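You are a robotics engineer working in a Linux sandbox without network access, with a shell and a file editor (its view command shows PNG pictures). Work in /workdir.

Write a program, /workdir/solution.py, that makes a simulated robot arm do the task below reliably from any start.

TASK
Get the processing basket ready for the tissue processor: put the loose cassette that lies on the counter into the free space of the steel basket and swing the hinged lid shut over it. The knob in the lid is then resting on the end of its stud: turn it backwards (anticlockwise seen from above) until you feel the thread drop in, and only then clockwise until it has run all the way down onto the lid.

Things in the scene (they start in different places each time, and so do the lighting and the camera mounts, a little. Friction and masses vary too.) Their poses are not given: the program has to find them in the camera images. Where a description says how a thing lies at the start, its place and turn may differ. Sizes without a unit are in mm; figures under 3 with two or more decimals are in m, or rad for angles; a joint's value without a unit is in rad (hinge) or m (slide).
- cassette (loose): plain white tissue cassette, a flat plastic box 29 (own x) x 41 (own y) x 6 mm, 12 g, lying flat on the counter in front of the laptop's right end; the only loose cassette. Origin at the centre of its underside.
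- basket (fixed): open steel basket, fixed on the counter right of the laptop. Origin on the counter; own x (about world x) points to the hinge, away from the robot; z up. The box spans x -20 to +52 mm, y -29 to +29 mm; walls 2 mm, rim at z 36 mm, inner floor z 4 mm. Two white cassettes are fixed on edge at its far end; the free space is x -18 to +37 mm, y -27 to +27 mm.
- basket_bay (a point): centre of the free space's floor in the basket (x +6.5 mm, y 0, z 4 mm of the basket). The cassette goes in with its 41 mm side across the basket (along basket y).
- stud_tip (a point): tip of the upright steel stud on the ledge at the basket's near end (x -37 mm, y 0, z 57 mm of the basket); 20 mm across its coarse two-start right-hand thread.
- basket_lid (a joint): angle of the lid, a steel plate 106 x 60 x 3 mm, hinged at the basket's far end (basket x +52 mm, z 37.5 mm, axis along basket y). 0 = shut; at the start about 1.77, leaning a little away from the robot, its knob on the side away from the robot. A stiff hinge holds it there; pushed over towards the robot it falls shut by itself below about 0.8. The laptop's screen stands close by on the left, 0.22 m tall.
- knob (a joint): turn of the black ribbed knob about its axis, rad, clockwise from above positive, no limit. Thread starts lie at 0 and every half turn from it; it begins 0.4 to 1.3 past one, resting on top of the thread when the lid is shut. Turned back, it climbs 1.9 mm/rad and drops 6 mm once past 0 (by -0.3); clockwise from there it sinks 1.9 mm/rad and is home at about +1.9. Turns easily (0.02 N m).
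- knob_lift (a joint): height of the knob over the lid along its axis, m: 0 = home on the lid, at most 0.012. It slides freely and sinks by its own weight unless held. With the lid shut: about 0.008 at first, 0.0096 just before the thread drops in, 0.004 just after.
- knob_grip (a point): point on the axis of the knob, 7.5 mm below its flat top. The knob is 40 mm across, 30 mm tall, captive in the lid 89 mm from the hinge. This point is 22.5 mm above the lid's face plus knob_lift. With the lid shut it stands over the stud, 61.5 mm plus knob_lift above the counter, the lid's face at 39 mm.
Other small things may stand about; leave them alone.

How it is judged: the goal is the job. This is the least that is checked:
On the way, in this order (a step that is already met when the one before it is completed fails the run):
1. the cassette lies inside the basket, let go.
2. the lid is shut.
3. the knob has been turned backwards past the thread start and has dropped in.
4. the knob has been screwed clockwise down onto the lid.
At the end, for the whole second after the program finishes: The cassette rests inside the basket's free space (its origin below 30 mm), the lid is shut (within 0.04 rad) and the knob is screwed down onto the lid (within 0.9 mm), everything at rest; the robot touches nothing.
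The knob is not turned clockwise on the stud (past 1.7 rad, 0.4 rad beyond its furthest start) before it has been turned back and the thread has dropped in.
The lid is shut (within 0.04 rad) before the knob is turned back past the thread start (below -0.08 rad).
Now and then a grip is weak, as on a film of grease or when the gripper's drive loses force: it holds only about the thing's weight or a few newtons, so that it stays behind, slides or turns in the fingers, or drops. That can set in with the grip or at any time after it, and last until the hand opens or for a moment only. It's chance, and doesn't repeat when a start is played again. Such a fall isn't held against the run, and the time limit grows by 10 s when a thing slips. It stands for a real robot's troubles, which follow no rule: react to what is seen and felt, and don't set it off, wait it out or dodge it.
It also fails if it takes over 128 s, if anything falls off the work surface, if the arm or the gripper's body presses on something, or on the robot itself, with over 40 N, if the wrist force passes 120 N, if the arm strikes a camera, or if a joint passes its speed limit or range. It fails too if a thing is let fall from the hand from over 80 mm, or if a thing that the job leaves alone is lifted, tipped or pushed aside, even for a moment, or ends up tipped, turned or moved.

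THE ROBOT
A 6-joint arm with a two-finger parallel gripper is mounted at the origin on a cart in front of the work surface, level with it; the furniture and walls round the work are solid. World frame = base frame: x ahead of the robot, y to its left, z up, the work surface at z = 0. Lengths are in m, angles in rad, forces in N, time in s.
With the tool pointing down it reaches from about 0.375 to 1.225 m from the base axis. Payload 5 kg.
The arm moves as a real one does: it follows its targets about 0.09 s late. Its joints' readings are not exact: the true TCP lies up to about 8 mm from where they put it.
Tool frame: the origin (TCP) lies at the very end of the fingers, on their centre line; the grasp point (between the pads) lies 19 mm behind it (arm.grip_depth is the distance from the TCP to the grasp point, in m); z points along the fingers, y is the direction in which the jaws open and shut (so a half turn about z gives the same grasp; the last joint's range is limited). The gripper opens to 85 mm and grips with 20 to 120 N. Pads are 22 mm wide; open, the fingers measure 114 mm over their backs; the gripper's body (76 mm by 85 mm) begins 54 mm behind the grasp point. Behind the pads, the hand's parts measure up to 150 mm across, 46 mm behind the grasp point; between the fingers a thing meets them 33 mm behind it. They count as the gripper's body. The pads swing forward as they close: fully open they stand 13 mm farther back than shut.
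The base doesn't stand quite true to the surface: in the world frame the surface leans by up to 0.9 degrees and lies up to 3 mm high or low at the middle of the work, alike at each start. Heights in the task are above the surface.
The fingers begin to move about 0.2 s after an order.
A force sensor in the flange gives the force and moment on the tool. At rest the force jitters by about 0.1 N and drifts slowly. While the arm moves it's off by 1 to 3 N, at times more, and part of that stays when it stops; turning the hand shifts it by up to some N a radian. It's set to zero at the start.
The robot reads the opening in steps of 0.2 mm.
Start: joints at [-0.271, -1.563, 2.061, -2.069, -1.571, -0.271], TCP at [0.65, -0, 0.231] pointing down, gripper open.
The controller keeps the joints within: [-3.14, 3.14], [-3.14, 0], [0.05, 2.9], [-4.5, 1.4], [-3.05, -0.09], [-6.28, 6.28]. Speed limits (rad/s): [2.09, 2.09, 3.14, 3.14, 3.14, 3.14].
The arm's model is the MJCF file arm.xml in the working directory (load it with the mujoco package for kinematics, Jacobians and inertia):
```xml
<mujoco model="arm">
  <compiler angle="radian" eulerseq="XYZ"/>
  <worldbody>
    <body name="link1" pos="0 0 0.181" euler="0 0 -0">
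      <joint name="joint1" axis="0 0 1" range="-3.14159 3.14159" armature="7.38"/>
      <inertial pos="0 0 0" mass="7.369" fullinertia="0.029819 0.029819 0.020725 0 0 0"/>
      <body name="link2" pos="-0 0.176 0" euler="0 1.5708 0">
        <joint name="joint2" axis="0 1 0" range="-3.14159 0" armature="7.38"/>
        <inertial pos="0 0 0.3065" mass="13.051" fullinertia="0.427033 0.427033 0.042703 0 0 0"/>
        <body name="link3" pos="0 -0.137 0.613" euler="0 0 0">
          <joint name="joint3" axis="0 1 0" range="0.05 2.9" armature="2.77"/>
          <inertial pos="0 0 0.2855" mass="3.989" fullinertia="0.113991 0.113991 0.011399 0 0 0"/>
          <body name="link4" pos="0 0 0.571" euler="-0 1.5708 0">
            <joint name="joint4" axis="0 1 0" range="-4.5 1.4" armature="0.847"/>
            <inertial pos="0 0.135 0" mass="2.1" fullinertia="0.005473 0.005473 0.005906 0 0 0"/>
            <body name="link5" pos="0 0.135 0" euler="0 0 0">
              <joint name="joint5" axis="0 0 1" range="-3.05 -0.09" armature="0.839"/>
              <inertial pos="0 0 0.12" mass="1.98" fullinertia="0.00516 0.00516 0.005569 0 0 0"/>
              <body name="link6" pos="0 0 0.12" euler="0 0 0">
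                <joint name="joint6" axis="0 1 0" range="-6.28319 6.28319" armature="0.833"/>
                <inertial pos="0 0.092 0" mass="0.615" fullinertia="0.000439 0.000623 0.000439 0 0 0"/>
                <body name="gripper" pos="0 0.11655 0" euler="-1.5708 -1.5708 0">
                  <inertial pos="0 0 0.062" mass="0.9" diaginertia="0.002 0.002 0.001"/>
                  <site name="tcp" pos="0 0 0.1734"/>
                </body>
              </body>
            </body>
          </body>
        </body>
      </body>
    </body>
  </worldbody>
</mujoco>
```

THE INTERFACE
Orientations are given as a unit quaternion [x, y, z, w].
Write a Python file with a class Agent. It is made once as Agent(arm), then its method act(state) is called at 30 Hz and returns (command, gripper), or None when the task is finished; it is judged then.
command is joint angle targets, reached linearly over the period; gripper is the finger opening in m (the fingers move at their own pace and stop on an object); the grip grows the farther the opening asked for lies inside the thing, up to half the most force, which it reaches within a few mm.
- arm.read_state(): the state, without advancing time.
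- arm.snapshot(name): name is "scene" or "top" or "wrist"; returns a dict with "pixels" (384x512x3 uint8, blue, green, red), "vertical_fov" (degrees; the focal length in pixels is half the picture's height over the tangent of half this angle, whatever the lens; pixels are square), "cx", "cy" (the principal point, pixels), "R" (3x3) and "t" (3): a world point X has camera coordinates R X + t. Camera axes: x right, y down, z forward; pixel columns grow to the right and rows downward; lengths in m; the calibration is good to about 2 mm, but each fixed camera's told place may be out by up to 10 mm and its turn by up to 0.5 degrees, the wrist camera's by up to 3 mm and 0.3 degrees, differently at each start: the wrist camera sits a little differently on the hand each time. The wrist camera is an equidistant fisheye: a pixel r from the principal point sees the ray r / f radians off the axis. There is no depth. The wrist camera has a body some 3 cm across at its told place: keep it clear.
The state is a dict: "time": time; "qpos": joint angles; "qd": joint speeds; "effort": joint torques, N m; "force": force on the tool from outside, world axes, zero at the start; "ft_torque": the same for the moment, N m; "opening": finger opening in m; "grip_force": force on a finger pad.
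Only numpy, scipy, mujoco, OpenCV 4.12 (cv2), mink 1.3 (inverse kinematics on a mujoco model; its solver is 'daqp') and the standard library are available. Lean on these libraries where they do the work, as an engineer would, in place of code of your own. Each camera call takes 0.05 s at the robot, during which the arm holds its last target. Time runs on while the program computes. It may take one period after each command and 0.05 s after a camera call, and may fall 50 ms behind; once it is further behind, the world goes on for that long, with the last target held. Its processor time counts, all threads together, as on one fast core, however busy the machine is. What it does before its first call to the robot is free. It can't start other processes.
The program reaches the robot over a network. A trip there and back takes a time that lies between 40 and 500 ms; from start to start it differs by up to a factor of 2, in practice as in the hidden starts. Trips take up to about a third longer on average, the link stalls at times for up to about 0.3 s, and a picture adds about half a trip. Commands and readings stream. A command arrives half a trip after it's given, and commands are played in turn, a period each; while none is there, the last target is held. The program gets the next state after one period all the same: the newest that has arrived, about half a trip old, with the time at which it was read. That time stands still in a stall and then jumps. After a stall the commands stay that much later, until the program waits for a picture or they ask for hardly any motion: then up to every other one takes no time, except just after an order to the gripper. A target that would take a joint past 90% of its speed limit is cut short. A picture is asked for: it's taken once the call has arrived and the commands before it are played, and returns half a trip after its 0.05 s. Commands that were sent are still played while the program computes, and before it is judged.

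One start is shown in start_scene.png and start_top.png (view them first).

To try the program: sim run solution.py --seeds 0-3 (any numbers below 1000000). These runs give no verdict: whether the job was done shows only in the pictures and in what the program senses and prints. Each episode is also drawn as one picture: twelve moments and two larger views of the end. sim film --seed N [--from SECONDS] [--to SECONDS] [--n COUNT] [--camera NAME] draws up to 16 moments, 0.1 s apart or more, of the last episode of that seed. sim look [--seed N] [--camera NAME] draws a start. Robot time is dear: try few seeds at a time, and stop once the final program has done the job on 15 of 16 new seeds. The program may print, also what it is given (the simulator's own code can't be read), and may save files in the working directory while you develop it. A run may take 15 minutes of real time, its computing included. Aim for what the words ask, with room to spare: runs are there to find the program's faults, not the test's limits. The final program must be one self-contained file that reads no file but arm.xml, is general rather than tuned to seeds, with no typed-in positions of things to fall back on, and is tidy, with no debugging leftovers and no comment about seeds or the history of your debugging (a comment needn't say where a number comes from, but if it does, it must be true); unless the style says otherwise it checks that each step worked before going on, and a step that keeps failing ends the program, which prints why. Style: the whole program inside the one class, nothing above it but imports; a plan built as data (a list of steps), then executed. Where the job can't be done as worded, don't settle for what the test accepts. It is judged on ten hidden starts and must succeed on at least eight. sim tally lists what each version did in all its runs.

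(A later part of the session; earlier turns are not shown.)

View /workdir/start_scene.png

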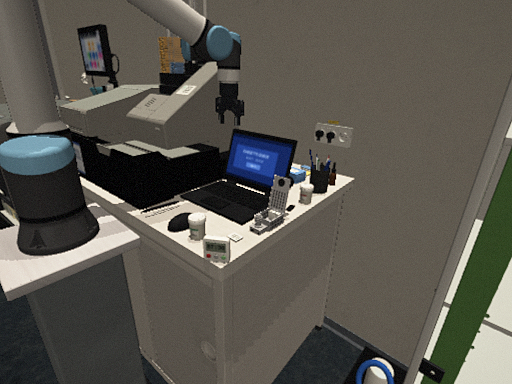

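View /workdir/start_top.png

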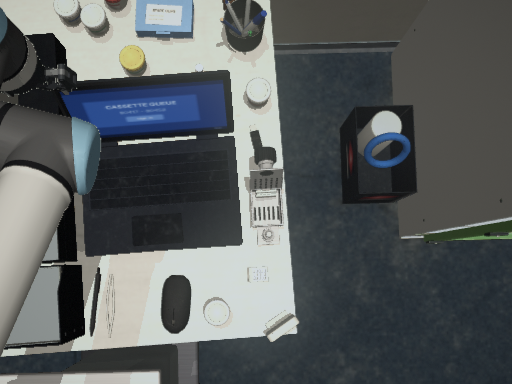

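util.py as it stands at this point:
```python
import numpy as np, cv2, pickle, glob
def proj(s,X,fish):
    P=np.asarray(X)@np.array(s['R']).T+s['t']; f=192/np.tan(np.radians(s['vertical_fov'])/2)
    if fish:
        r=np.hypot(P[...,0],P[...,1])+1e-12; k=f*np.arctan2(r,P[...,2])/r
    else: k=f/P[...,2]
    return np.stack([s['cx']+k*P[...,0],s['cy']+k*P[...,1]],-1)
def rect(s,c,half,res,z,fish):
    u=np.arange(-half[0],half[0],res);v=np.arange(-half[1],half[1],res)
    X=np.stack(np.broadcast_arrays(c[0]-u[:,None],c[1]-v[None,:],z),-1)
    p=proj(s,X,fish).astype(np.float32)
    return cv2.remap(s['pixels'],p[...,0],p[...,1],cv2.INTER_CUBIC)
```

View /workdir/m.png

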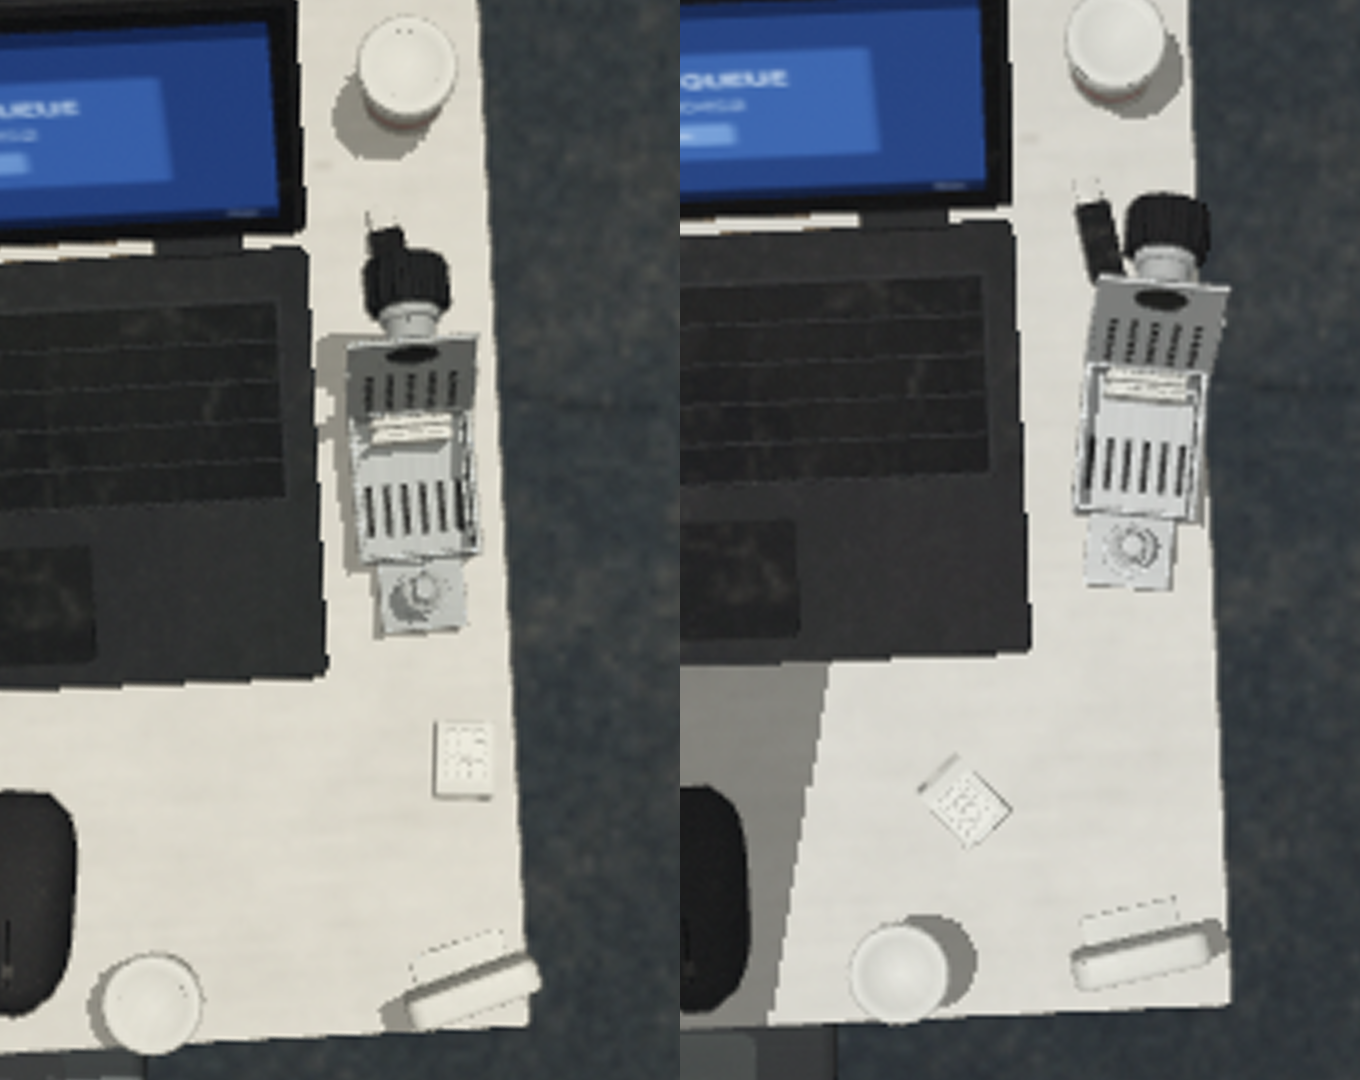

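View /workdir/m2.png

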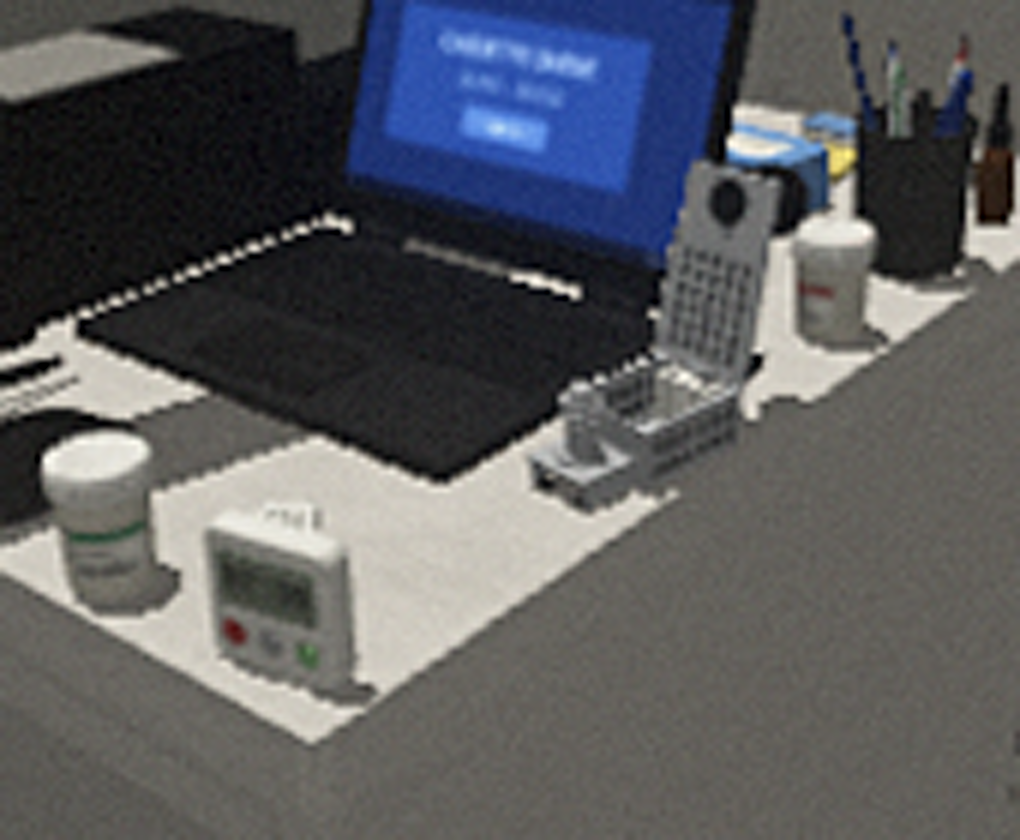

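```bash
cd /workdir; cat > probe1.py <<'E'
import numpy as np, pickle, time, mujoco, mink
from scipy.spatial.transform import Rotation as Rot
class Agent:
    def __init__(s, arm):
        s.arm=arm; s.m=mujoco.MjModel.from_xml_path('arm.xml'); s.c=mink.Configuration(s.m)
        s.task=mink.FrameTask('tcp','site',1.,1.); s.g=s.run(); s.grip=.085; s.log=[]
    def act(s, st):
        s.st=st; r=next(s.g,None); s.log.append((st,r)); return r
    def ik(s,p):
        R=Rot.from_euler('ZX',[p[3],np.pi+p[4]]).as_matrix()
        s.task.set_target(mink.SE3.from_rotation_and_translation(mink.SO3.from_matrix(R),p[:3]))
        for i in range(3): s.c.integrate_inplace(mink.solve_ik(s.c,[s.task],1.,'daqp',1e-9),1.)
        s.p=p; return s.c.q.copy(), s.grip
    def move(s,p,T):
        a=s.p.copy(); p=np.array(p,float); n=int(T*30)
        for i in range(1,n+1):
            u=i/n; yield s.ik(a+(p-a)*(10*u**3-15*u**4+6*u**5))
        for i in range(9): yield s.ik(p)
    def run(s):
        s.c.update(s.st['qpos']); s.p=np.array([.65,0,.2313,0,0])
        d={'top':s.arm.snapshot('top'),'w':[]}
        yield from s.move([.6,0,.30,0,0],1.)
        for p,T in [([.45,-.36,.28,0,0],2),([.45,-.36,.12,0,0],1.2),([.44,-.36,.12,-1.57,0],1.6),([.33,-.33,.15,-1.57,0],1.2),([.33,-.33,.09,-1.57,0],.8),([.33,-.33,.09,0,0],1.6)]:
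            yield from s.move(p,T)
            w=s.arm.snapshot('wrist'); w['p']=p; w['st']=s.arm.read_state(); d['w'].append(w)
        d['log']=s.log
        pickle.dump(d,open('data/p1_%d.pkl'%(time.time()*1000%1e9),'wb'))
E
time sim run probe1.py --seeds 0-2; python -c "
from util import *
for i,f in enumerate(sorted(glob.glob('data/p1*'))):
    d=pickle.load(open(f,'rb')); a=[w['pixels'] for w in d['w']]
    cv2.imwrite(f'm{i}.png',np.vstack([np.hstack(a[:3]),np.hstack(a[3:])]))
"
```

View /workdir/m0.png

View /workdir/m1.png

View /workdir/m2.png

```text
seed 0: stopped at 3.08 s: the arm or the gripper's body pressed on something with over 40 N (arm upper on cassette_printer_c6) (3.08 s)
  peaks (forces smoothed over 0.04 s; joint_speed as a share of its limit): {'wrist_N': 5.4, 'joint_speed': 0.32}
seed 1: stopped at 2.92 s: the arm or the gripper's body pressed on something with over 40 N (arm upper on cassette_printer_c6) (2.92 s)
  peaks (forces smoothed over 0.04 s; joint_speed as a share of its limit): {'wrist_N': 5.27, 'joint_speed': 0.32}
seed 2: stopped at 3.13 s: the arm or the gripper's body pressed on something with over 40 N (arm upper on cassette_printer_c6) (3.13 s)
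  peaks (forces smoothed over 0.04 s; joint_speed as a share of its limit): {'wrist_N': 5.27, 'joint_speed': 0.32}
seed 0 drawn, picture: /workdir/pics/film_5_0.png
seed 1 drawn, picture: /workdir/pics/film_5_1.png
seed 2 drawn, picture: /workdir/pics/film_5_2.png
3 run

real	0m9.122s
user	0m0.019s
sys	0m0.009s
```

```text
The path /workdir/m0.png does not exist. Please provide a valid path.
```

```text
The path /workdir/m1.png does not exist. Please provide a valid path.
```

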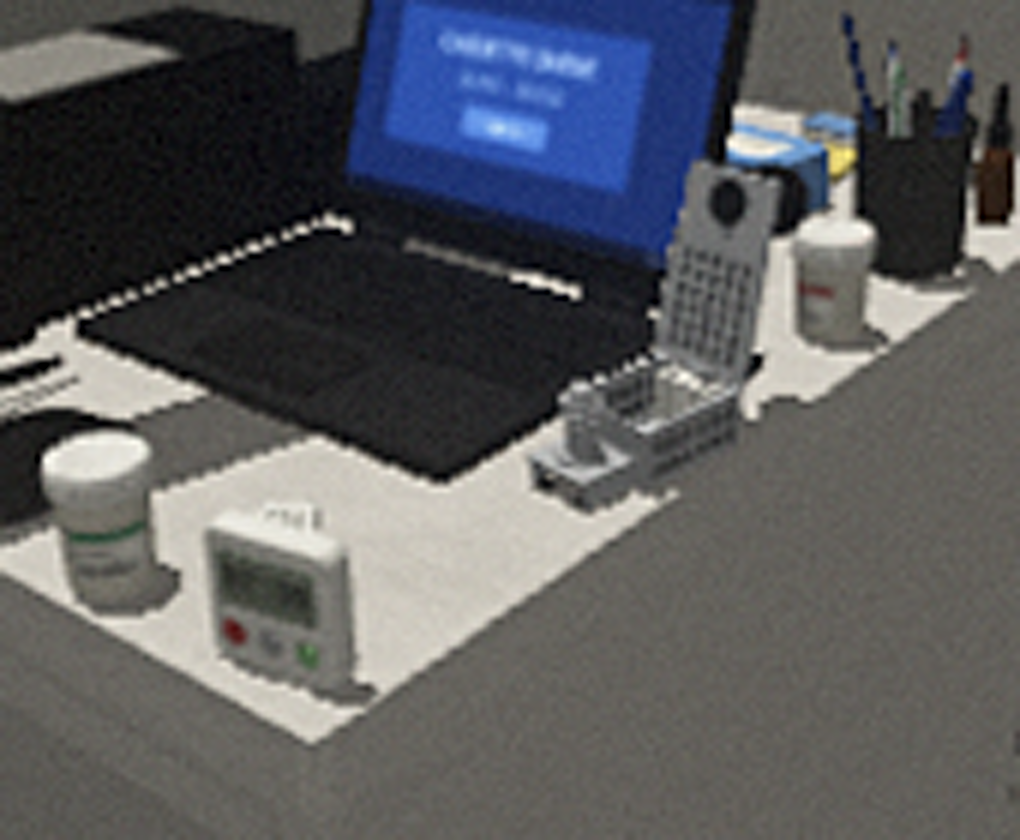

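View /workdir/pics/film_5_0.png

```bash
cd /workdir; cat > dry.py <<'E'
import numpy as np, probe1
class A:
    def snapshot(s,n): return {}
    def read_state(s): return {}
a=probe1.Agent(A()); st={'qpos':np.array([-0.271, -1.563, 2.061, -2.069, -1.571, -0.271])}
for i in range(400):
    r=a.act(st)
    if r is None: break
    if i%12==0: print(i,r[0].round(3),a.p.round(3))
E
python dry.py; rm -f data/p1*
```

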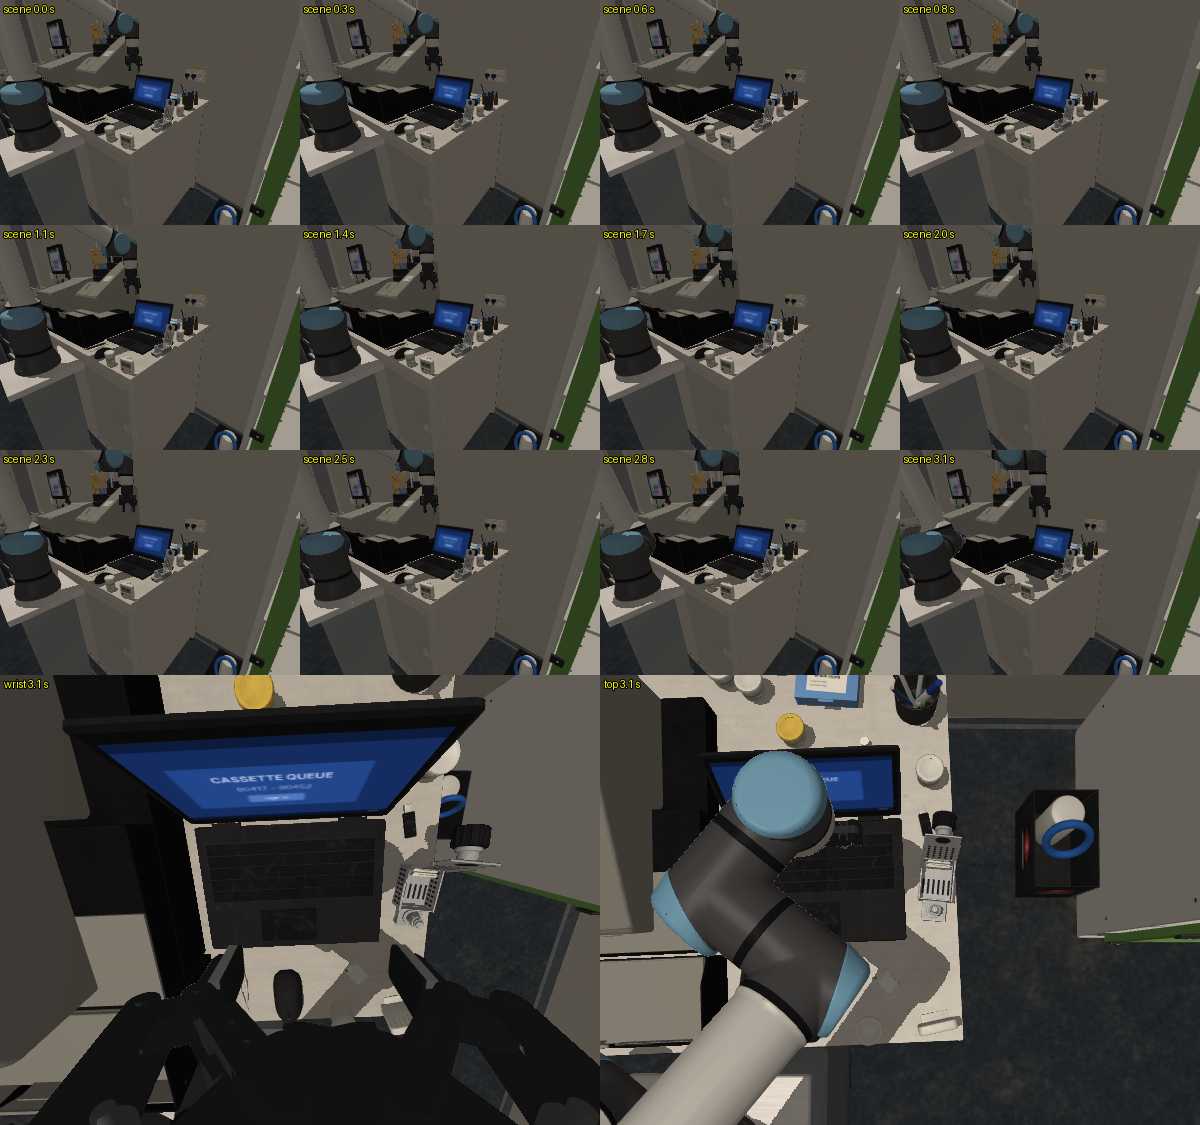

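```text
0 [-0.271 -1.563  2.061 -2.069 -1.571 -0.271] [0.65  0.    0.231 0.    0.   ]
12 [-0.279 -1.617  2.063 -2.017 -1.571 -0.279] [0.631 0.    0.257 0.    0.   ]
24 [-0.293 -1.699  2.059 -1.931 -1.571 -0.293] [0.602 0.    0.298 0.    0.   ]
36 [-0.294 -1.704  2.059 -1.926 -1.571 -0.294] [0.6 0.  0.3 0.  0. ]
48 [-0.318 -1.712  2.068 -1.926 -1.571 -0.318] [ 0.595 -0.013  0.299  0.     0.   ]
60 [-0.477 -1.758  2.113 -1.926 -1.571 -0.477] [ 0.561 -0.094  0.295  0.     0.   ]
72 [-0.737 -1.781  2.144 -1.934 -1.571 -0.737] [ 0.506 -0.224  0.288  0.     0.   ]
84 [-0.929 -1.75   2.132 -1.952 -1.571 -0.929] [ 0.463 -0.329  0.282  0.     0.   ]
96 [-0.981 -1.733  2.121 -1.959 -1.571 -0.981] [ 0.45 -0.36  0.28  0.    0.  ]
108 [-0.981 -1.733  2.121 -1.959 -1.571 -0.981] [ 0.45 -0.36  0.28  0.    0.  ]
120 [-0.981 -1.701  2.172 -2.042 -1.571 -0.981] [ 0.45 -0.36  0.24  0.    0.  ]
132 [-0.981 -1.598  2.272 -2.245 -1.571 -0.981] [ 0.45  -0.36   0.147  0.     0.   ]
144 [-0.981 -1.56   2.297 -2.308 -1.571 -0.981] [ 0.45 -0.36  0.12  0.    0.  ]
156 [-0.982 -1.56   2.297 -2.308 -1.571 -0.974] [ 0.45  -0.36   0.12  -0.008  0.   ]
168 [-0.985 -1.562  2.3   -2.308 -1.571 -0.655] [ 0.448 -0.36   0.12  -0.33   0.   ]
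180 [-0.991 -1.568  2.306 -2.309 -1.571  0.034] [ 0.443 -0.36   0.12  -1.026  0.   ]
192 [-0.996 -1.572  2.31  -2.309 -1.571  0.518] [ 0.44  -0.36   0.12  -1.514  0.   ]
204 [-0.997 -1.573  2.311 -2.309 -1.571  0.573] [ 0.44 -0.36  0.12 -1.57  0.  ]
216 [-1.004 -1.585  2.319 -2.305 -1.571  0.566] [ 0.434 -0.358  0.122 -1.57   0.   ]
228 [-1.083 -1.702  2.389 -2.258 -1.571  0.487] [ 0.379 -0.343  0.137 -1.57   0.   ]
240 [-1.163 -1.81   2.442 -2.202 -1.571  0.407] [ 0.332 -0.331  0.149 -1.57   0.   ]
252 [-1.167 -1.816  2.445 -2.199 -1.571  0.403] [ 0.33 -0.33  0.15 -1.57  0.  ]
264 [-1.167 -1.783  2.468 -2.255 -1.571  0.403] [ 0.33  -0.33   0.129 -1.57   0.   ]
276 [-1.167 -1.713  2.508 -2.366 -1.571  0.403] [ 0.33 -0.33  0.09 -1.57  0.  ]
288 [-1.167 -1.712  2.508 -2.367 -1.571  0.402] [ 0.33 -0.33  0.09 -1.57  0.  ]
300 [-1.167 -1.712  2.508 -2.367 -1.571  0.204] [ 0.33  -0.33   0.09  -1.371  0.   ]
312 [-1.167 -1.712  2.508 -2.367 -1.571 -0.444] [ 0.33  -0.33   0.09  -0.724  0.   ]
324 [-1.167 -1.712  2.508 -2.367 -1.571 -1.038] [ 0.33 -0.33  0.09 -0.13  0.  ]
336 [-1.167 -1.712  2.508 -2.367 -1.571 -1.167] [ 0.33 -0.33  0.09  0.    0.  ]
```

```bash
cd /workdir; sim film --seed 0 --from 2.8 --to 3.1 --n 2 --camera scene; sim film --seed 0 --from 2.8 --to 3.1 --n 2 --camera xyz; python -c "
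from util import *
d=pickle.load(open(sorted(glob.glob('data/p0*'))[0],'rb'))
s=d['scene']['pixels'][0:300,0:300]; s=(255*(s/255.)**0.55).astype(np.uint8); cv2.imwrite('m2.png',cv2.resize(s,None,fx=4,fy=4,interpolation=cv2.INTER_CUBIC))
"; ls pics
```

View /workdir/m2.png

```text
picture: /workdir/pics/part_0_0.png
film_2_0.png
film_2_1.png
film_5_0.png
film_5_1.png
film_5_2.png
look_1.png
look_2.png
look_3.png
look_4.png
look_5.png
part_0_0.png
refused: cameras: scene, top, wrist
```

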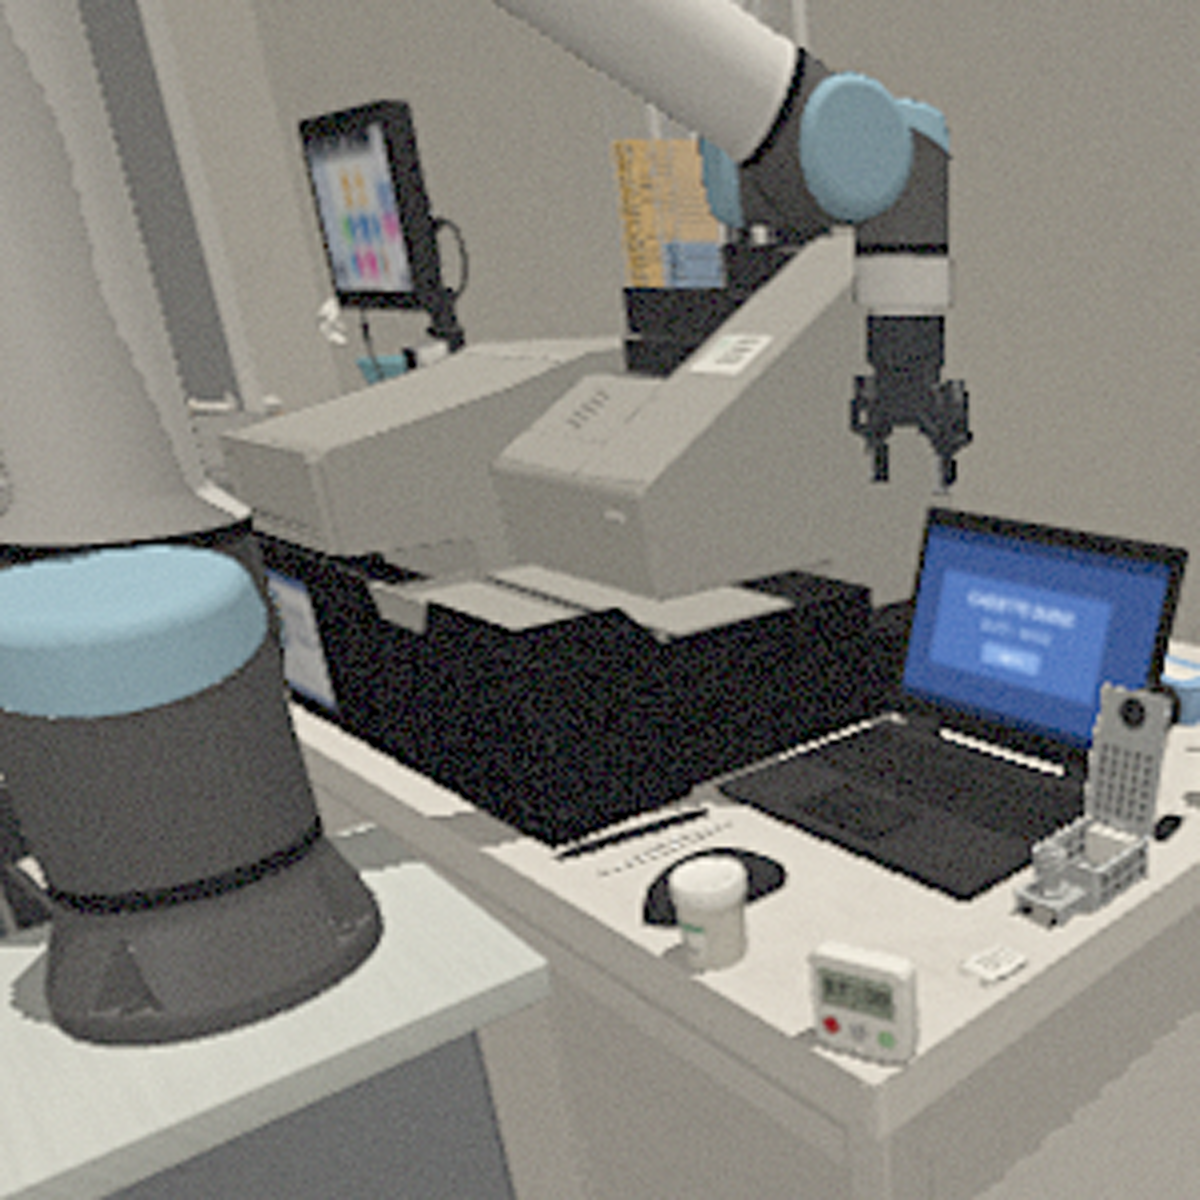

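```bash
cd /workdir; cat >> util.py <<'E'
def ray(s,u,v,fish=0):
    f=192/np.tan(np.radians(s['vertical_fov'])/2); x,y=(u-s['cx'])/f,(v-s['cy'])/f
    if fish:
        r=np.hypot(x,y); d=np.array([x/r*np.sin(r),y/r*np.sin(r),np.cos(r)])
    else: d=np.array([x,y,1.])
    R=np.array(s['R']); return -R.T@s['t'],R.T@d
def onz(s,u,v,z,fish=0):
    o,d=ray(s,u,v,fish); return o+d*(z-o[2])/d[2]
E
python -c "
from util import *
d=pickle.load(open(sorted(glob.glob('data/p0*'))[0],'rb')); s=d['scene']
b=onz(s,555/4,845/4,0); print('bottom',b)
for n,p in dict(tr=(520,630),tl=(428,603),nose=(645,490),nose2=(495,462),nb=(655,600),bl=(340,715),l2=(325,455)).items():
  print(n,[onz(s,p[0]/4,p[1]/4,z).round(3) for z in (0,.12,.15,.18,.2,.3)])
t=d['top']; cv2.imwrite('m.png',cv2.resize((255*(t['pixels']/255.)**.6).astype(np.uint8),None,fx=2.5,fy=2.5))
print(onz(t,80,318,0),onz(t,50,325,.17))
"
```

View /workdir/pics/part_0_0.png

View /workdir/m.png

```text
bottom [ 0.23786265 -0.00233886  0.        ]
tr [array([0.509, 0.639, 0.   ]), array([0.335, 0.219, 0.12 ]), array([0.291, 0.114, 0.15 ]), array([0.248, 0.009, 0.18 ]), array([ 0.219, -0.061,  0.2  ]), array([ 0.073, -0.411,  0.3  ])]
tl [array([0.484, 0.879, 0.   ]), array([0.317, 0.392, 0.12 ]), array([0.275, 0.27 , 0.15 ]), array([0.233, 0.148, 0.18 ]), array([0.205, 0.067, 0.2  ]), array([ 0.066, -0.339,  0.3  ])]
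nose [array([1.207, 1.515, 0.   ]), array([0.837, 0.849, 0.12 ]), array([0.744, 0.683, 0.15 ]), array([0.651, 0.516, 0.18 ]), array([0.59 , 0.405, 0.2  ]), array([ 0.281, -0.15 ,  0.3  ])]
nose2 [array([1.183, 2.22 , 0.   ]), array([0.819, 1.356, 0.12 ]), array([0.729, 1.14 , 0.15 ]), array([0.638, 0.924, 0.18 ]), array([0.577, 0.78 , 0.2  ]), array([0.274, 0.06 , 0.3  ])]
nb [array([0.711, 0.639, 0.   ]), array([0.48 , 0.219, 0.12 ]), array([0.422, 0.114, 0.15 ]), array([0.365, 0.009, 0.18 ]), array([ 0.326, -0.061,  0.2  ]), array([ 0.134, -0.41 ,  0.3  ])]
bl [array([0.23 , 0.469, 0.   ]), array([0.134, 0.097, 0.12 ]), array([0.11 , 0.004, 0.15 ]), array([ 0.086, -0.089,  0.18 ]), array([ 0.07 , -0.151,  0.2  ]), array([-0.009, -0.461,  0.3  ])]
l2 [array([0.939, 2.732, 0.   ]), array([0.644, 1.724, 0.12 ]), array([0.57 , 1.472, 0.15 ]), array([0.497, 1.22 , 0.18 ]), array([0.447, 1.052, 0.2  ]), array([0.201, 0.212, 0.3  ])]
[ 0.20396251 -0.00369514  0.        ] [0.21192077 0.00840744 0.17      ]
```

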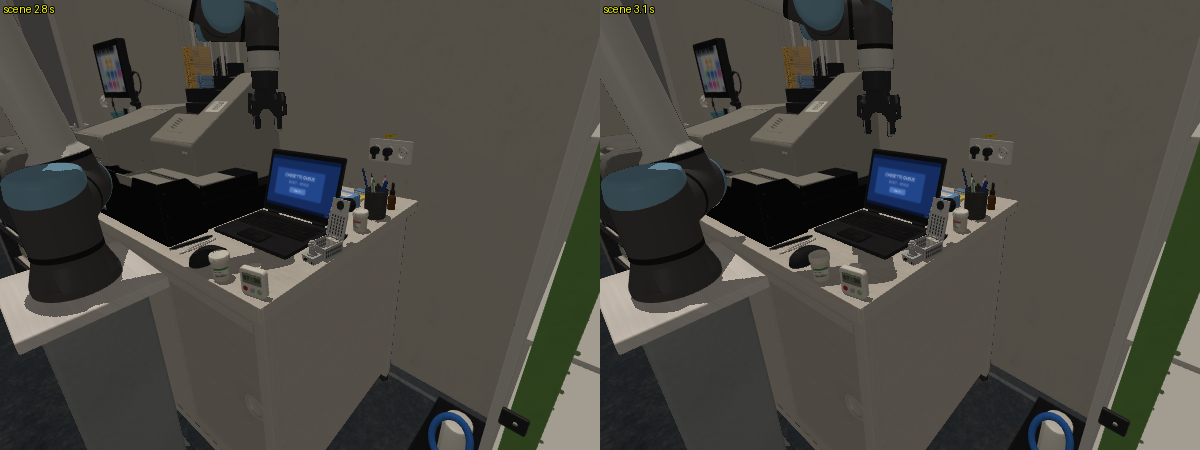

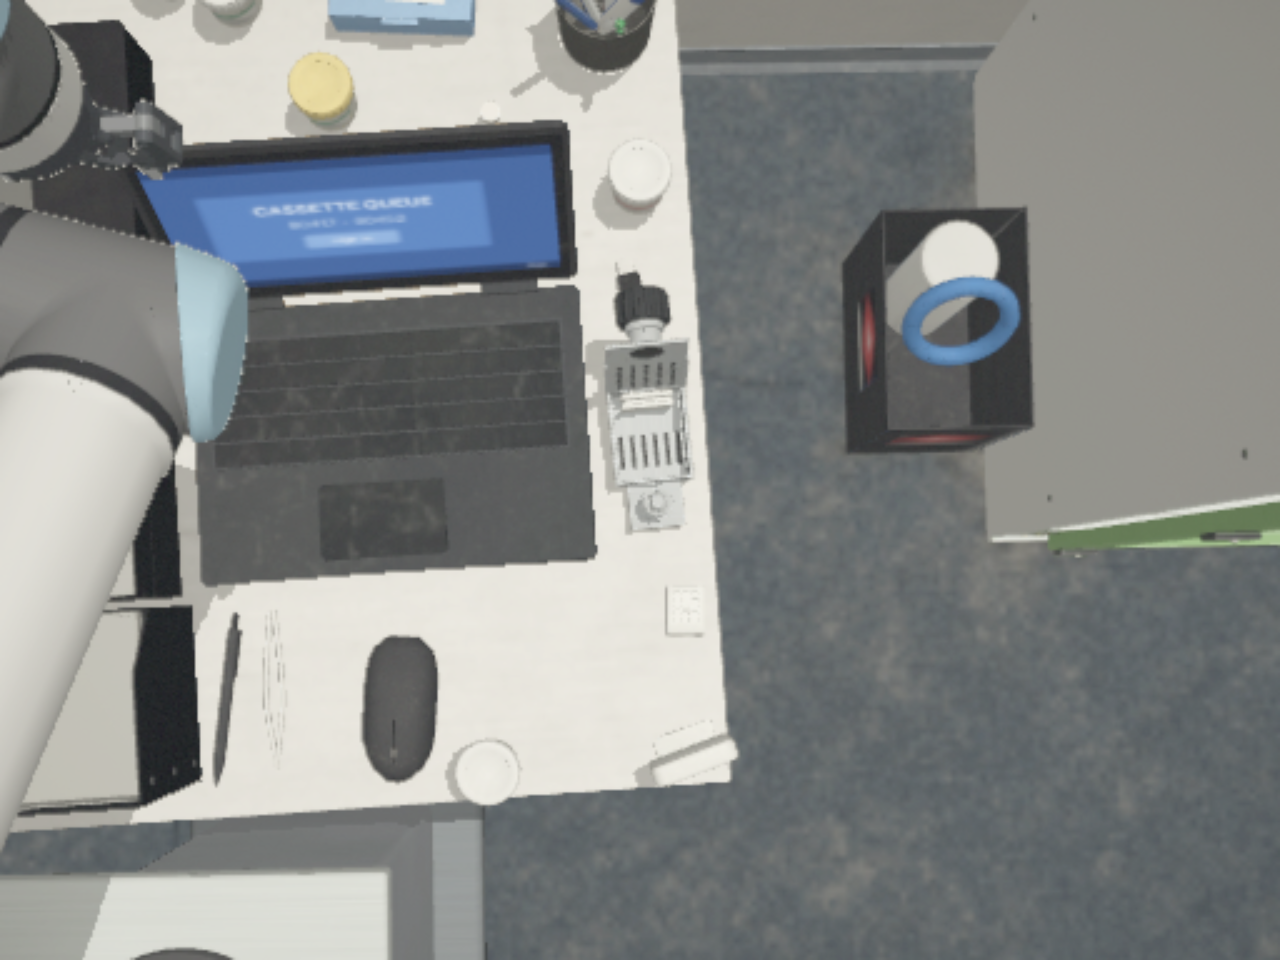

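```bash
cd /workdir; mkdir -p tops; for s in $(seq 0 39); do p=$(sim look --seed $s --camera top | sed 's/picture: //'); mv $p tops/t$s.png; done; cat > spread.py <<'E'
from util import *
ref=pickle.load(open(sorted(glob.glob('data/p0*'))[0],'rb'))['top']
sift=cv2.SIFT_create(contrastThreshold=0.01)
def feat(im):
    g=cv2.createCLAHE(3).apply(cv2.cvtColor(im,cv2.COLOR_BGR2GRAY)); return g
g0=feat(ref['pixels']); mask=np.zeros_like(g0); mask[45:240,110:245]=255; mask[60:200,335:420]=255;mask[230:330,20:110]=255
k0,d0=sift.detectAndCompute(g0,mask); o=[]; Hs=[]
for s in range(40):
    im=cv2.imread(f'tops/t{s}.png'); k,d=sift.detectAndCompute(feat(im),None)
    m=[a for a,b in cv2.BFMatcher().knnMatch(d0,d,2) if a.distance<.8*b.distance]
    H,i=cv2.estimateAffinePartial2D(np.float32([k[a.trainIdx].pt for a in m]),np.float32([k0[a.queryIdx].pt for a in m]),ransacReprojThreshold=1.5)
    t=dict(ref); t['pixels']=cv2.warpAffine(im,H,(512,384),flags=cv2.INTER_CUBIC); Hs.append(H)
    r=rect(t,(0.43,-0.29),(0.25,0.15),0.0015,0,0); cv2.putText(r,str(s),(2,14),0,.5,(0,255,255)); o.append(r)
cv2.imwrite('m.png',np.vstack([np.hstack(o[i:i+10]) for i in range(0,40,10)]))
E
python spread.py
```

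View /workdir/m.png

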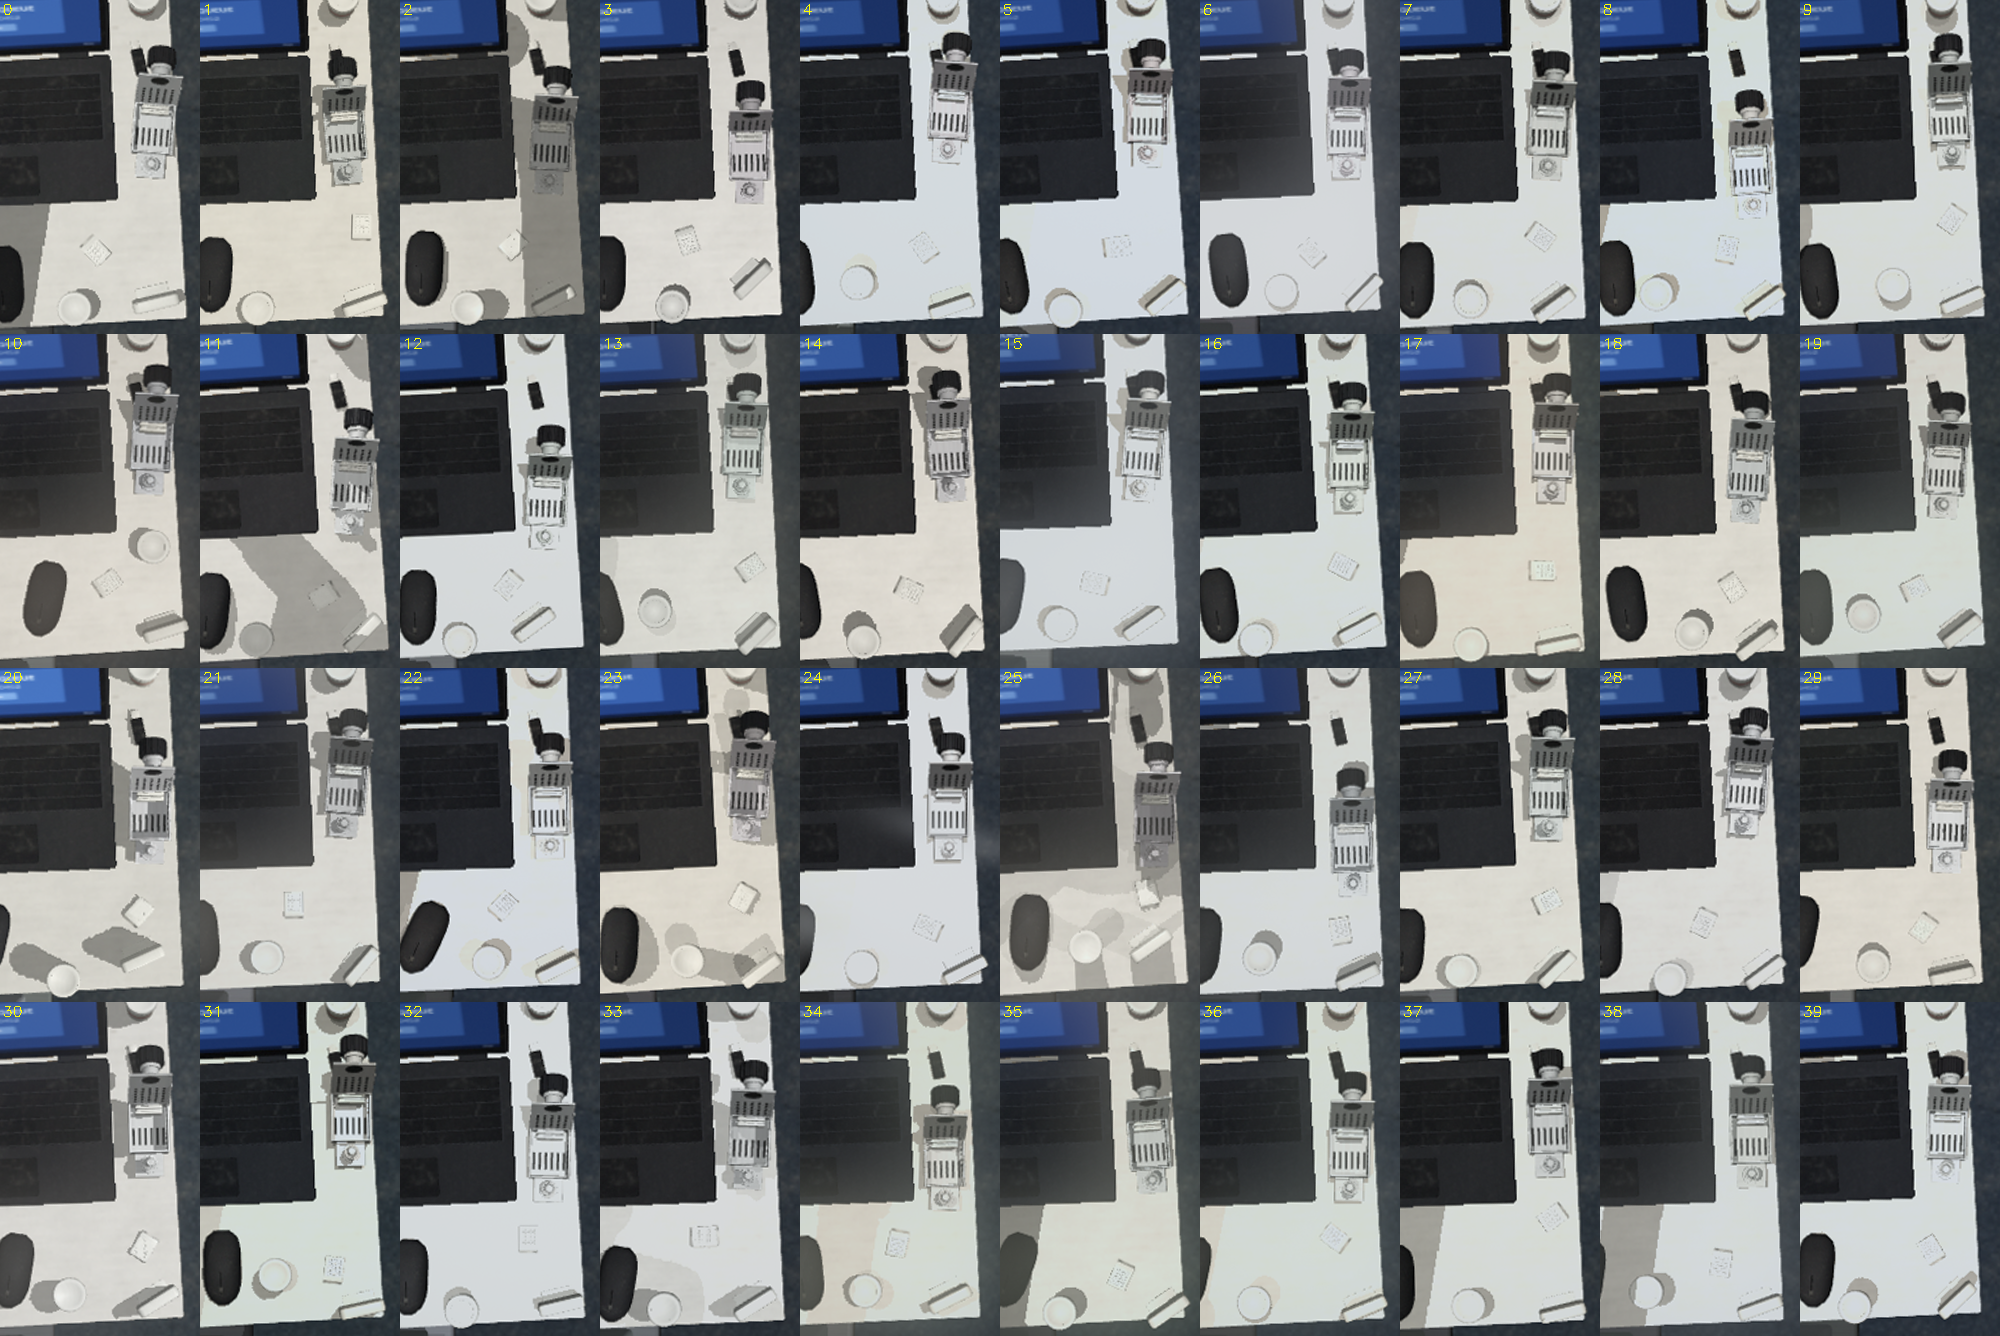

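```bash
cd /workdir; cat > world.py <<'E'
import numpy as np, mujoco, mink, time
from scipy.spatial.transform import Rotation as Rot
G=mujoco.mjtGeom
def att(az,tilt,roll=0): return Rot.from_euler('ZYZ',[az,tilt,np.pi+roll]).as_matrix()@np.diag([1,-1,-1.])
class W:
    def __init__(s):
        sp=mujoco.MjSpec.from_file('arm.xml'); s.rob=[]; s.env=[]
        def cap(b,n,a,c,r,t=G.mjGEOM_CAPSULE): sp.body(b).add_geom(name=n,type=t,fromto=[*a,*c],size=[r,0,0]); s.rob.append(n)
        cap('link2','shoulder',(0,-.13,0),(0,.03,0),.078); cap('link2','upper',(0,0,0),(0,0,.6),.06)
        cap('link3','fore',(0,0,0),(0,0,.57),.046); cap('link4','w1',(0,-.03,0),(0,.13,0),.048)
        cap('link5','w2',(0,0,-.03),(0,0,.13),.048); cap('link5','w3',(0,-.02,.12),(0,.07,.12),.048)
        cap('gripper','body',(0,0,0),(0,0,.088),.0425,G.mjGEOM_CYLINDER)
        for n,p,z in [('link',(0,0,.1),(.02,.072,.03)),('cam',(.072,-.008,.03),(.018,.018,.018))]:
            sp.body('gripper').add_geom(name=n,type=G.mjGEOM_BOX,pos=p,size=z); s.rob.append(n)
        def box(n,lo,hi,e=(0,0,0)):
            lo,hi=np.array(lo),np.array(hi); sp.worldbody.add_geom(name=n,type=G.mjGEOM_BOX,pos=(lo+hi)/2,size=(hi-lo)/2,quat=Rot.from_euler('xyz',e).as_quat(scalar_first=True)); s.env.append(n)
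        box('counter',(.19,-.42,-.1),(1,1,0)); box('printer',(.208,0,0),(.75,.4,.19)); box('hood',(.38,.075,.15),(.8,.4,.45))
        box('laptop',(.378,-.31,0),(.61,0,.02),(0,0,.05)); box('screen',(.615,-.3,0),(.635,.01,.23),(0,.3,.05))
        box('jar',(.22,-.26,0),(.28,-.2,.065)); box('basket',(.41,-.395,0),(.51,-.335,.04)); box('lid',(.52,-.395,.04),(.56,-.335,.145))
        s.m=sp.compile(); s.c=mink.Configuration(s.m); s.t=mink.FrameTask('tcp','site',1.,1.)
    def ik(s,p,R,q=(-.65,-1.5,2.3,-2.3,-2.4,1.57)):
        s.c.update(np.array(q)); s.t.set_target(mink.SE3.from_rotation_and_translation(mink.SO3.from_matrix(R),np.array(p,float)))
        for i in range(30):
            v=mink.solve_ik(s.c,[s.t],1.,'daqp',1e-6); s.c.integrate_inplace(v*min(1,.5/np.abs(v).max()),1.)
            if np.abs(v).max()<1e-4: return s.c.q.copy()
    def clear(s,q):
        s.c.update(q); return min((round(mujoco.mj_geomDistance(s.m,s.c.data,s.m.geom(a).id,s.m.geom(b).id,.1,None),3),a,b) for a in s.rob if a not in('shoulder',) for b in s.env)
if __name__=='__main__':
    w=W()
    for p in [(.32,-.33,.011),(.285,-.35,.011),(.33,-.29,.011),(.42,-.365,.045),(.5,-.365,.045),(.375,-.365,.065),(.45,-.365,.065)]:
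        print(p)
        for az in range(10,111,10):
            for t in range(10,80):
                q=w.ik(p,att(*np.radians([az,t])))
                if q is not None and q[0]>-.68: print('  ',az,t,q.round(2),w.clear(q)); break
    t=time.time(); [w.ik(p,att(.9,.9)) for i in range(100)]; print((time.time()-t)/100)
E
python world.py
```

```text
(0.32, -0.33, 0.011)
   20 68 [-0.68 -1.11  2.23 -1.79 -2.49  2.59] (-0.021, 'link', 'basket')
   30 58 [-0.68 -1.2   2.38 -2.23 -2.48  2.2 ] (-0.011, 'link', 'basket')
   40 54 [-0.68 -1.22  2.48 -2.57 -2.49  1.89] (-0.009, 'link', 'basket')
   50 53 [-0.68 -1.19  2.56 -2.92 -2.5   1.61] (0.0, 'link', 'basket')
   60 54 [-0.67 -1.1   2.63 -3.3  -2.5   1.32] (-0.013, 'w2', 'printer')
   70 57 [-0.68 -0.95  2.67 -3.75 -2.49  1.01] (-0.031, 'w2', 'printer')
   80 65 [-0.68 -0.69  2.67 -4.35 -2.49  0.65] (-0.042, 'w2', 'printer')
   90 67 [-0.67 -0.69  2.67 -4.5  -2.38  0.48] (-0.043, 'w2', 'printer')
   100 69 [-0.67 -0.79  2.68 -4.5  -2.26  0.34] (-0.037, 'w2', 'printer')
   110 78 [-0.68 -0.95  2.66 -4.5  -2.13  0.18] (-0.015, 'w2', 'printer')
(0.285, -0.35, 0.011)
   40 70 [-0.68 -1.1   2.48 -2.46 -2.74  2.09] (-0.008, 'body', 'laptop')
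   50 68 [-0.68 -1.    2.58 -3.09 -2.76  1.63] (-0.01, 'link', 'jar')
   60 69 [-0.68 -0.81  2.62 -3.76 -2.74  1.16] (-0.023, 'link', 'jar')
   70 77 [-0.67 -0.55  2.55 -4.5  -2.75  0.61] (-0.089, 'w2', 'counter')
   80 72 [-0.67 -0.63  2.62 -4.5  -2.57  0.54] (-0.051, 'w2', 'counter')
   90 71 [-0.68 -0.73  2.65 -4.5  -2.42  0.43] (-0.031, 'w2', 'printer')
   100 76 [-0.67 -0.86  2.65 -4.5  -2.3   0.28] (-0.02, 'w2', 'printer')
(0.33, -0.29, 0.011)
   10 62 [-0.68 -1.14  2.21 -1.74 -2.3   2.65] (-0.017, 'w3', 'screen')
   20 51 [-0.68 -1.26  2.35 -2.09 -2.3   2.34] (-0.002, 'link', 'basket')
   30 46 [-0.67 -1.3   2.44 -2.35 -2.31  2.08] (0.007, 'link', 'basket')
   40 43 [-0.68 -1.32  2.52 -2.58 -2.3   1.84] (0.0, 'link', 'counter')
   50 42 [-0.68 -1.32  2.59 -2.82 -2.3   1.6 ] (0.004, 'link', 'jar')
   60 43 [-0.67 -1.27  2.65 -3.08 -2.31  1.37] (-0.019, 'w2', 'printer')
   70 45 [-0.67 -1.19  2.71 -3.4  -2.3   1.13] (-0.04, 'w2', 'printer')
   80 50 [-0.67 -1.01  2.75 -3.83 -2.31  0.87] (-0.058, 'w2', 'printer')
   90 59 [-0.68 -0.71  2.76 -4.43 -2.3   0.57] (-0.072, 'w2', 'printer')
   100 61 [-0.67 -0.75  2.76 -4.5  -2.19  0.42] (-0.068, 'w2', 'printer')
   110 66 [-0.67 -0.86  2.75 -4.5  -2.09  0.27] (-0.059, 'w2', 'printer')
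(0.42, -0.365, 0.045)
   10 63 [-0.68 -1.07  1.96 -1.56 -2.31  2.66] (-0.055, 'body', 'lid')
   20 52 [-0.68 -1.18  2.11 -1.92 -2.31  2.35] (-0.038, 'w3', 'screen')
   30 46 [-0.68 -1.24  2.22 -2.19 -2.31  2.08] (-0.018, 'body', 'lid')
   40 43 [-0.68 -1.27  2.3  -2.42 -2.3   1.83] (-0.012, 'link', 'lid')
   50 42 [-0.68 -1.28  2.37 -2.64 -2.3   1.6 ] (-0.009, 'link', 'lid')
   60 43 [-0.68 -1.27  2.44 -2.88 -2.31  1.36] (-0.0, 'link', 'lid')
   70 45 [-0.68 -1.23  2.5  -3.15 -2.3   1.12] (0.012, 'link', 'lid')
   80 50 [-0.68 -1.13  2.55 -3.51 -2.31  0.86] (0.017, 'w2', 'printer')
   90 60 [-0.68 -0.92  2.59 -4.06 -2.31  0.56] (-0.01, 'w1', 'jar')
   100 72 [-0.67 -0.76  2.55 -4.5  -2.26  0.28] (-0.04, 'w1', 'jar')
   110 79 [-0.68 -0.87  2.52 -4.5  -2.12  0.15] (-0.034, 'w1', 'jar')
(0.5, -0.365, 0.045)
   10 41 [-0.68 -1.15  1.97 -1.87 -2.09  2.43] (-0.051, 'link', 'lid')
   20 36 [-0.68 -1.2   2.06 -2.07 -2.1   2.21] (-0.057, 'link', 'lid')
   30 33 [-0.67 -1.24  2.13 -2.23 -2.1   2.01] (-0.06, 'link', 'lid')
   40 31 [-0.68 -1.26  2.19 -2.38 -2.1   1.8 ] (-0.06, 'link', 'lid')
   50 30 [-0.68 -1.28  2.24 -2.53 -2.09  1.59] (-0.057, 'link', 'lid')
   60 31 [-0.67 -1.28  2.3  -2.68 -2.11  1.4 ] (-0.051, 'link', 'lid')
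   70 32 [-0.68 -1.28  2.35 -2.84 -2.1   1.19] (-0.043, 'link', 'lid')
   80 35 [-0.68 -1.26  2.4  -3.04 -2.1   0.98] (-0.031, 'link', 'lid')
   90 40 [-0.68 -1.21  2.46 -3.31 -2.1   0.76] (-0.017, 'link', 'lid')
   100 49 [-0.68 -1.08  2.52 -3.72 -2.09  0.52] (-0.006, 'link', 'lid')
   110 71 [-0.67 -0.75  2.5  -4.5  -2.09  0.2 ] (-0.05, 'w1', 'jar')
(0.375, -0.365, 0.065)
   20 64 [-0.68 -1.17  2.12 -1.71 -2.45  2.51] (-0.038, 'w3', 'screen')
   30 56 [-0.68 -1.25  2.25 -2.07 -2.45  2.18] (0.006, 'body', 'lid')
   40 52 [-0.68 -1.29  2.35 -2.38 -2.45  1.88] (0.027, 'link', 'lid')
   50 50 [-0.68 -1.3   2.43 -2.68 -2.44  1.6 ] (0.0, 'link', 'counter')
   60 51 [-0.68 -1.27  2.51 -3.   -2.45  1.33] (0.033, 'upper', 'printer')
   70 55 [-0.67 -1.17  2.57 -3.4  -2.46  1.04] (0.009, 'w2', 'printer')
   80 62 [-0.68 -0.98  2.61 -3.93 -2.46  0.71] (-0.005, 'w2', 'printer')
   90 73 [-0.68 -0.76  2.58 -4.5  -2.41  0.36] (-0.03, 'w1', 'jar')
   100 77 [-0.67 -0.86  2.57 -4.5  -2.29  0.23] (-0.03, 'w1', 'jar')
(0.45, -0.365, 0.065)
   10 54 [-0.68 -1.13  1.96 -1.66 -2.23  2.55] (-0.053, 'body', 'lid')
   20 45 [-0.68 -1.23  2.09 -1.95 -2.22  2.28] (-0.046, 'body', 'lid')
   30 41 [-0.68 -1.27  2.17 -2.17 -2.23  2.05] (-0.037, 'link', 'lid')
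   40 38 [-0.68 -1.31  2.25 -2.36 -2.22  1.81] (-0.037, 'link', 'lid')
   50 38 [-0.67 -1.32  2.31 -2.55 -2.23  1.6 ] (-0.036, 'link', 'lid')
   60 38 [-0.68 -1.32  2.38 -2.74 -2.22  1.38] (-0.026, 'link', 'lid')
   70 40 [-0.68 -1.31  2.44 -2.97 -2.22  1.15] (-0.016, 'link', 'lid')
   80 44 [-0.68 -1.26  2.5  -3.25 -2.23  0.92] (-0.008, 'link', 'lid')
   90 51 [-0.68 -1.14  2.56 -3.65 -2.22  0.66] (-0.002, 'link', 'lid')
   100 67 [-0.68 -0.84  2.57 -4.36 -2.22  0.33] (-0.037, 'w1', 'jar')
   110 77 [-0.68 -0.85  2.52 -4.5  -2.11  0.16] (-0.039, 'w1', 'jar')
0.0004831147193908691
```

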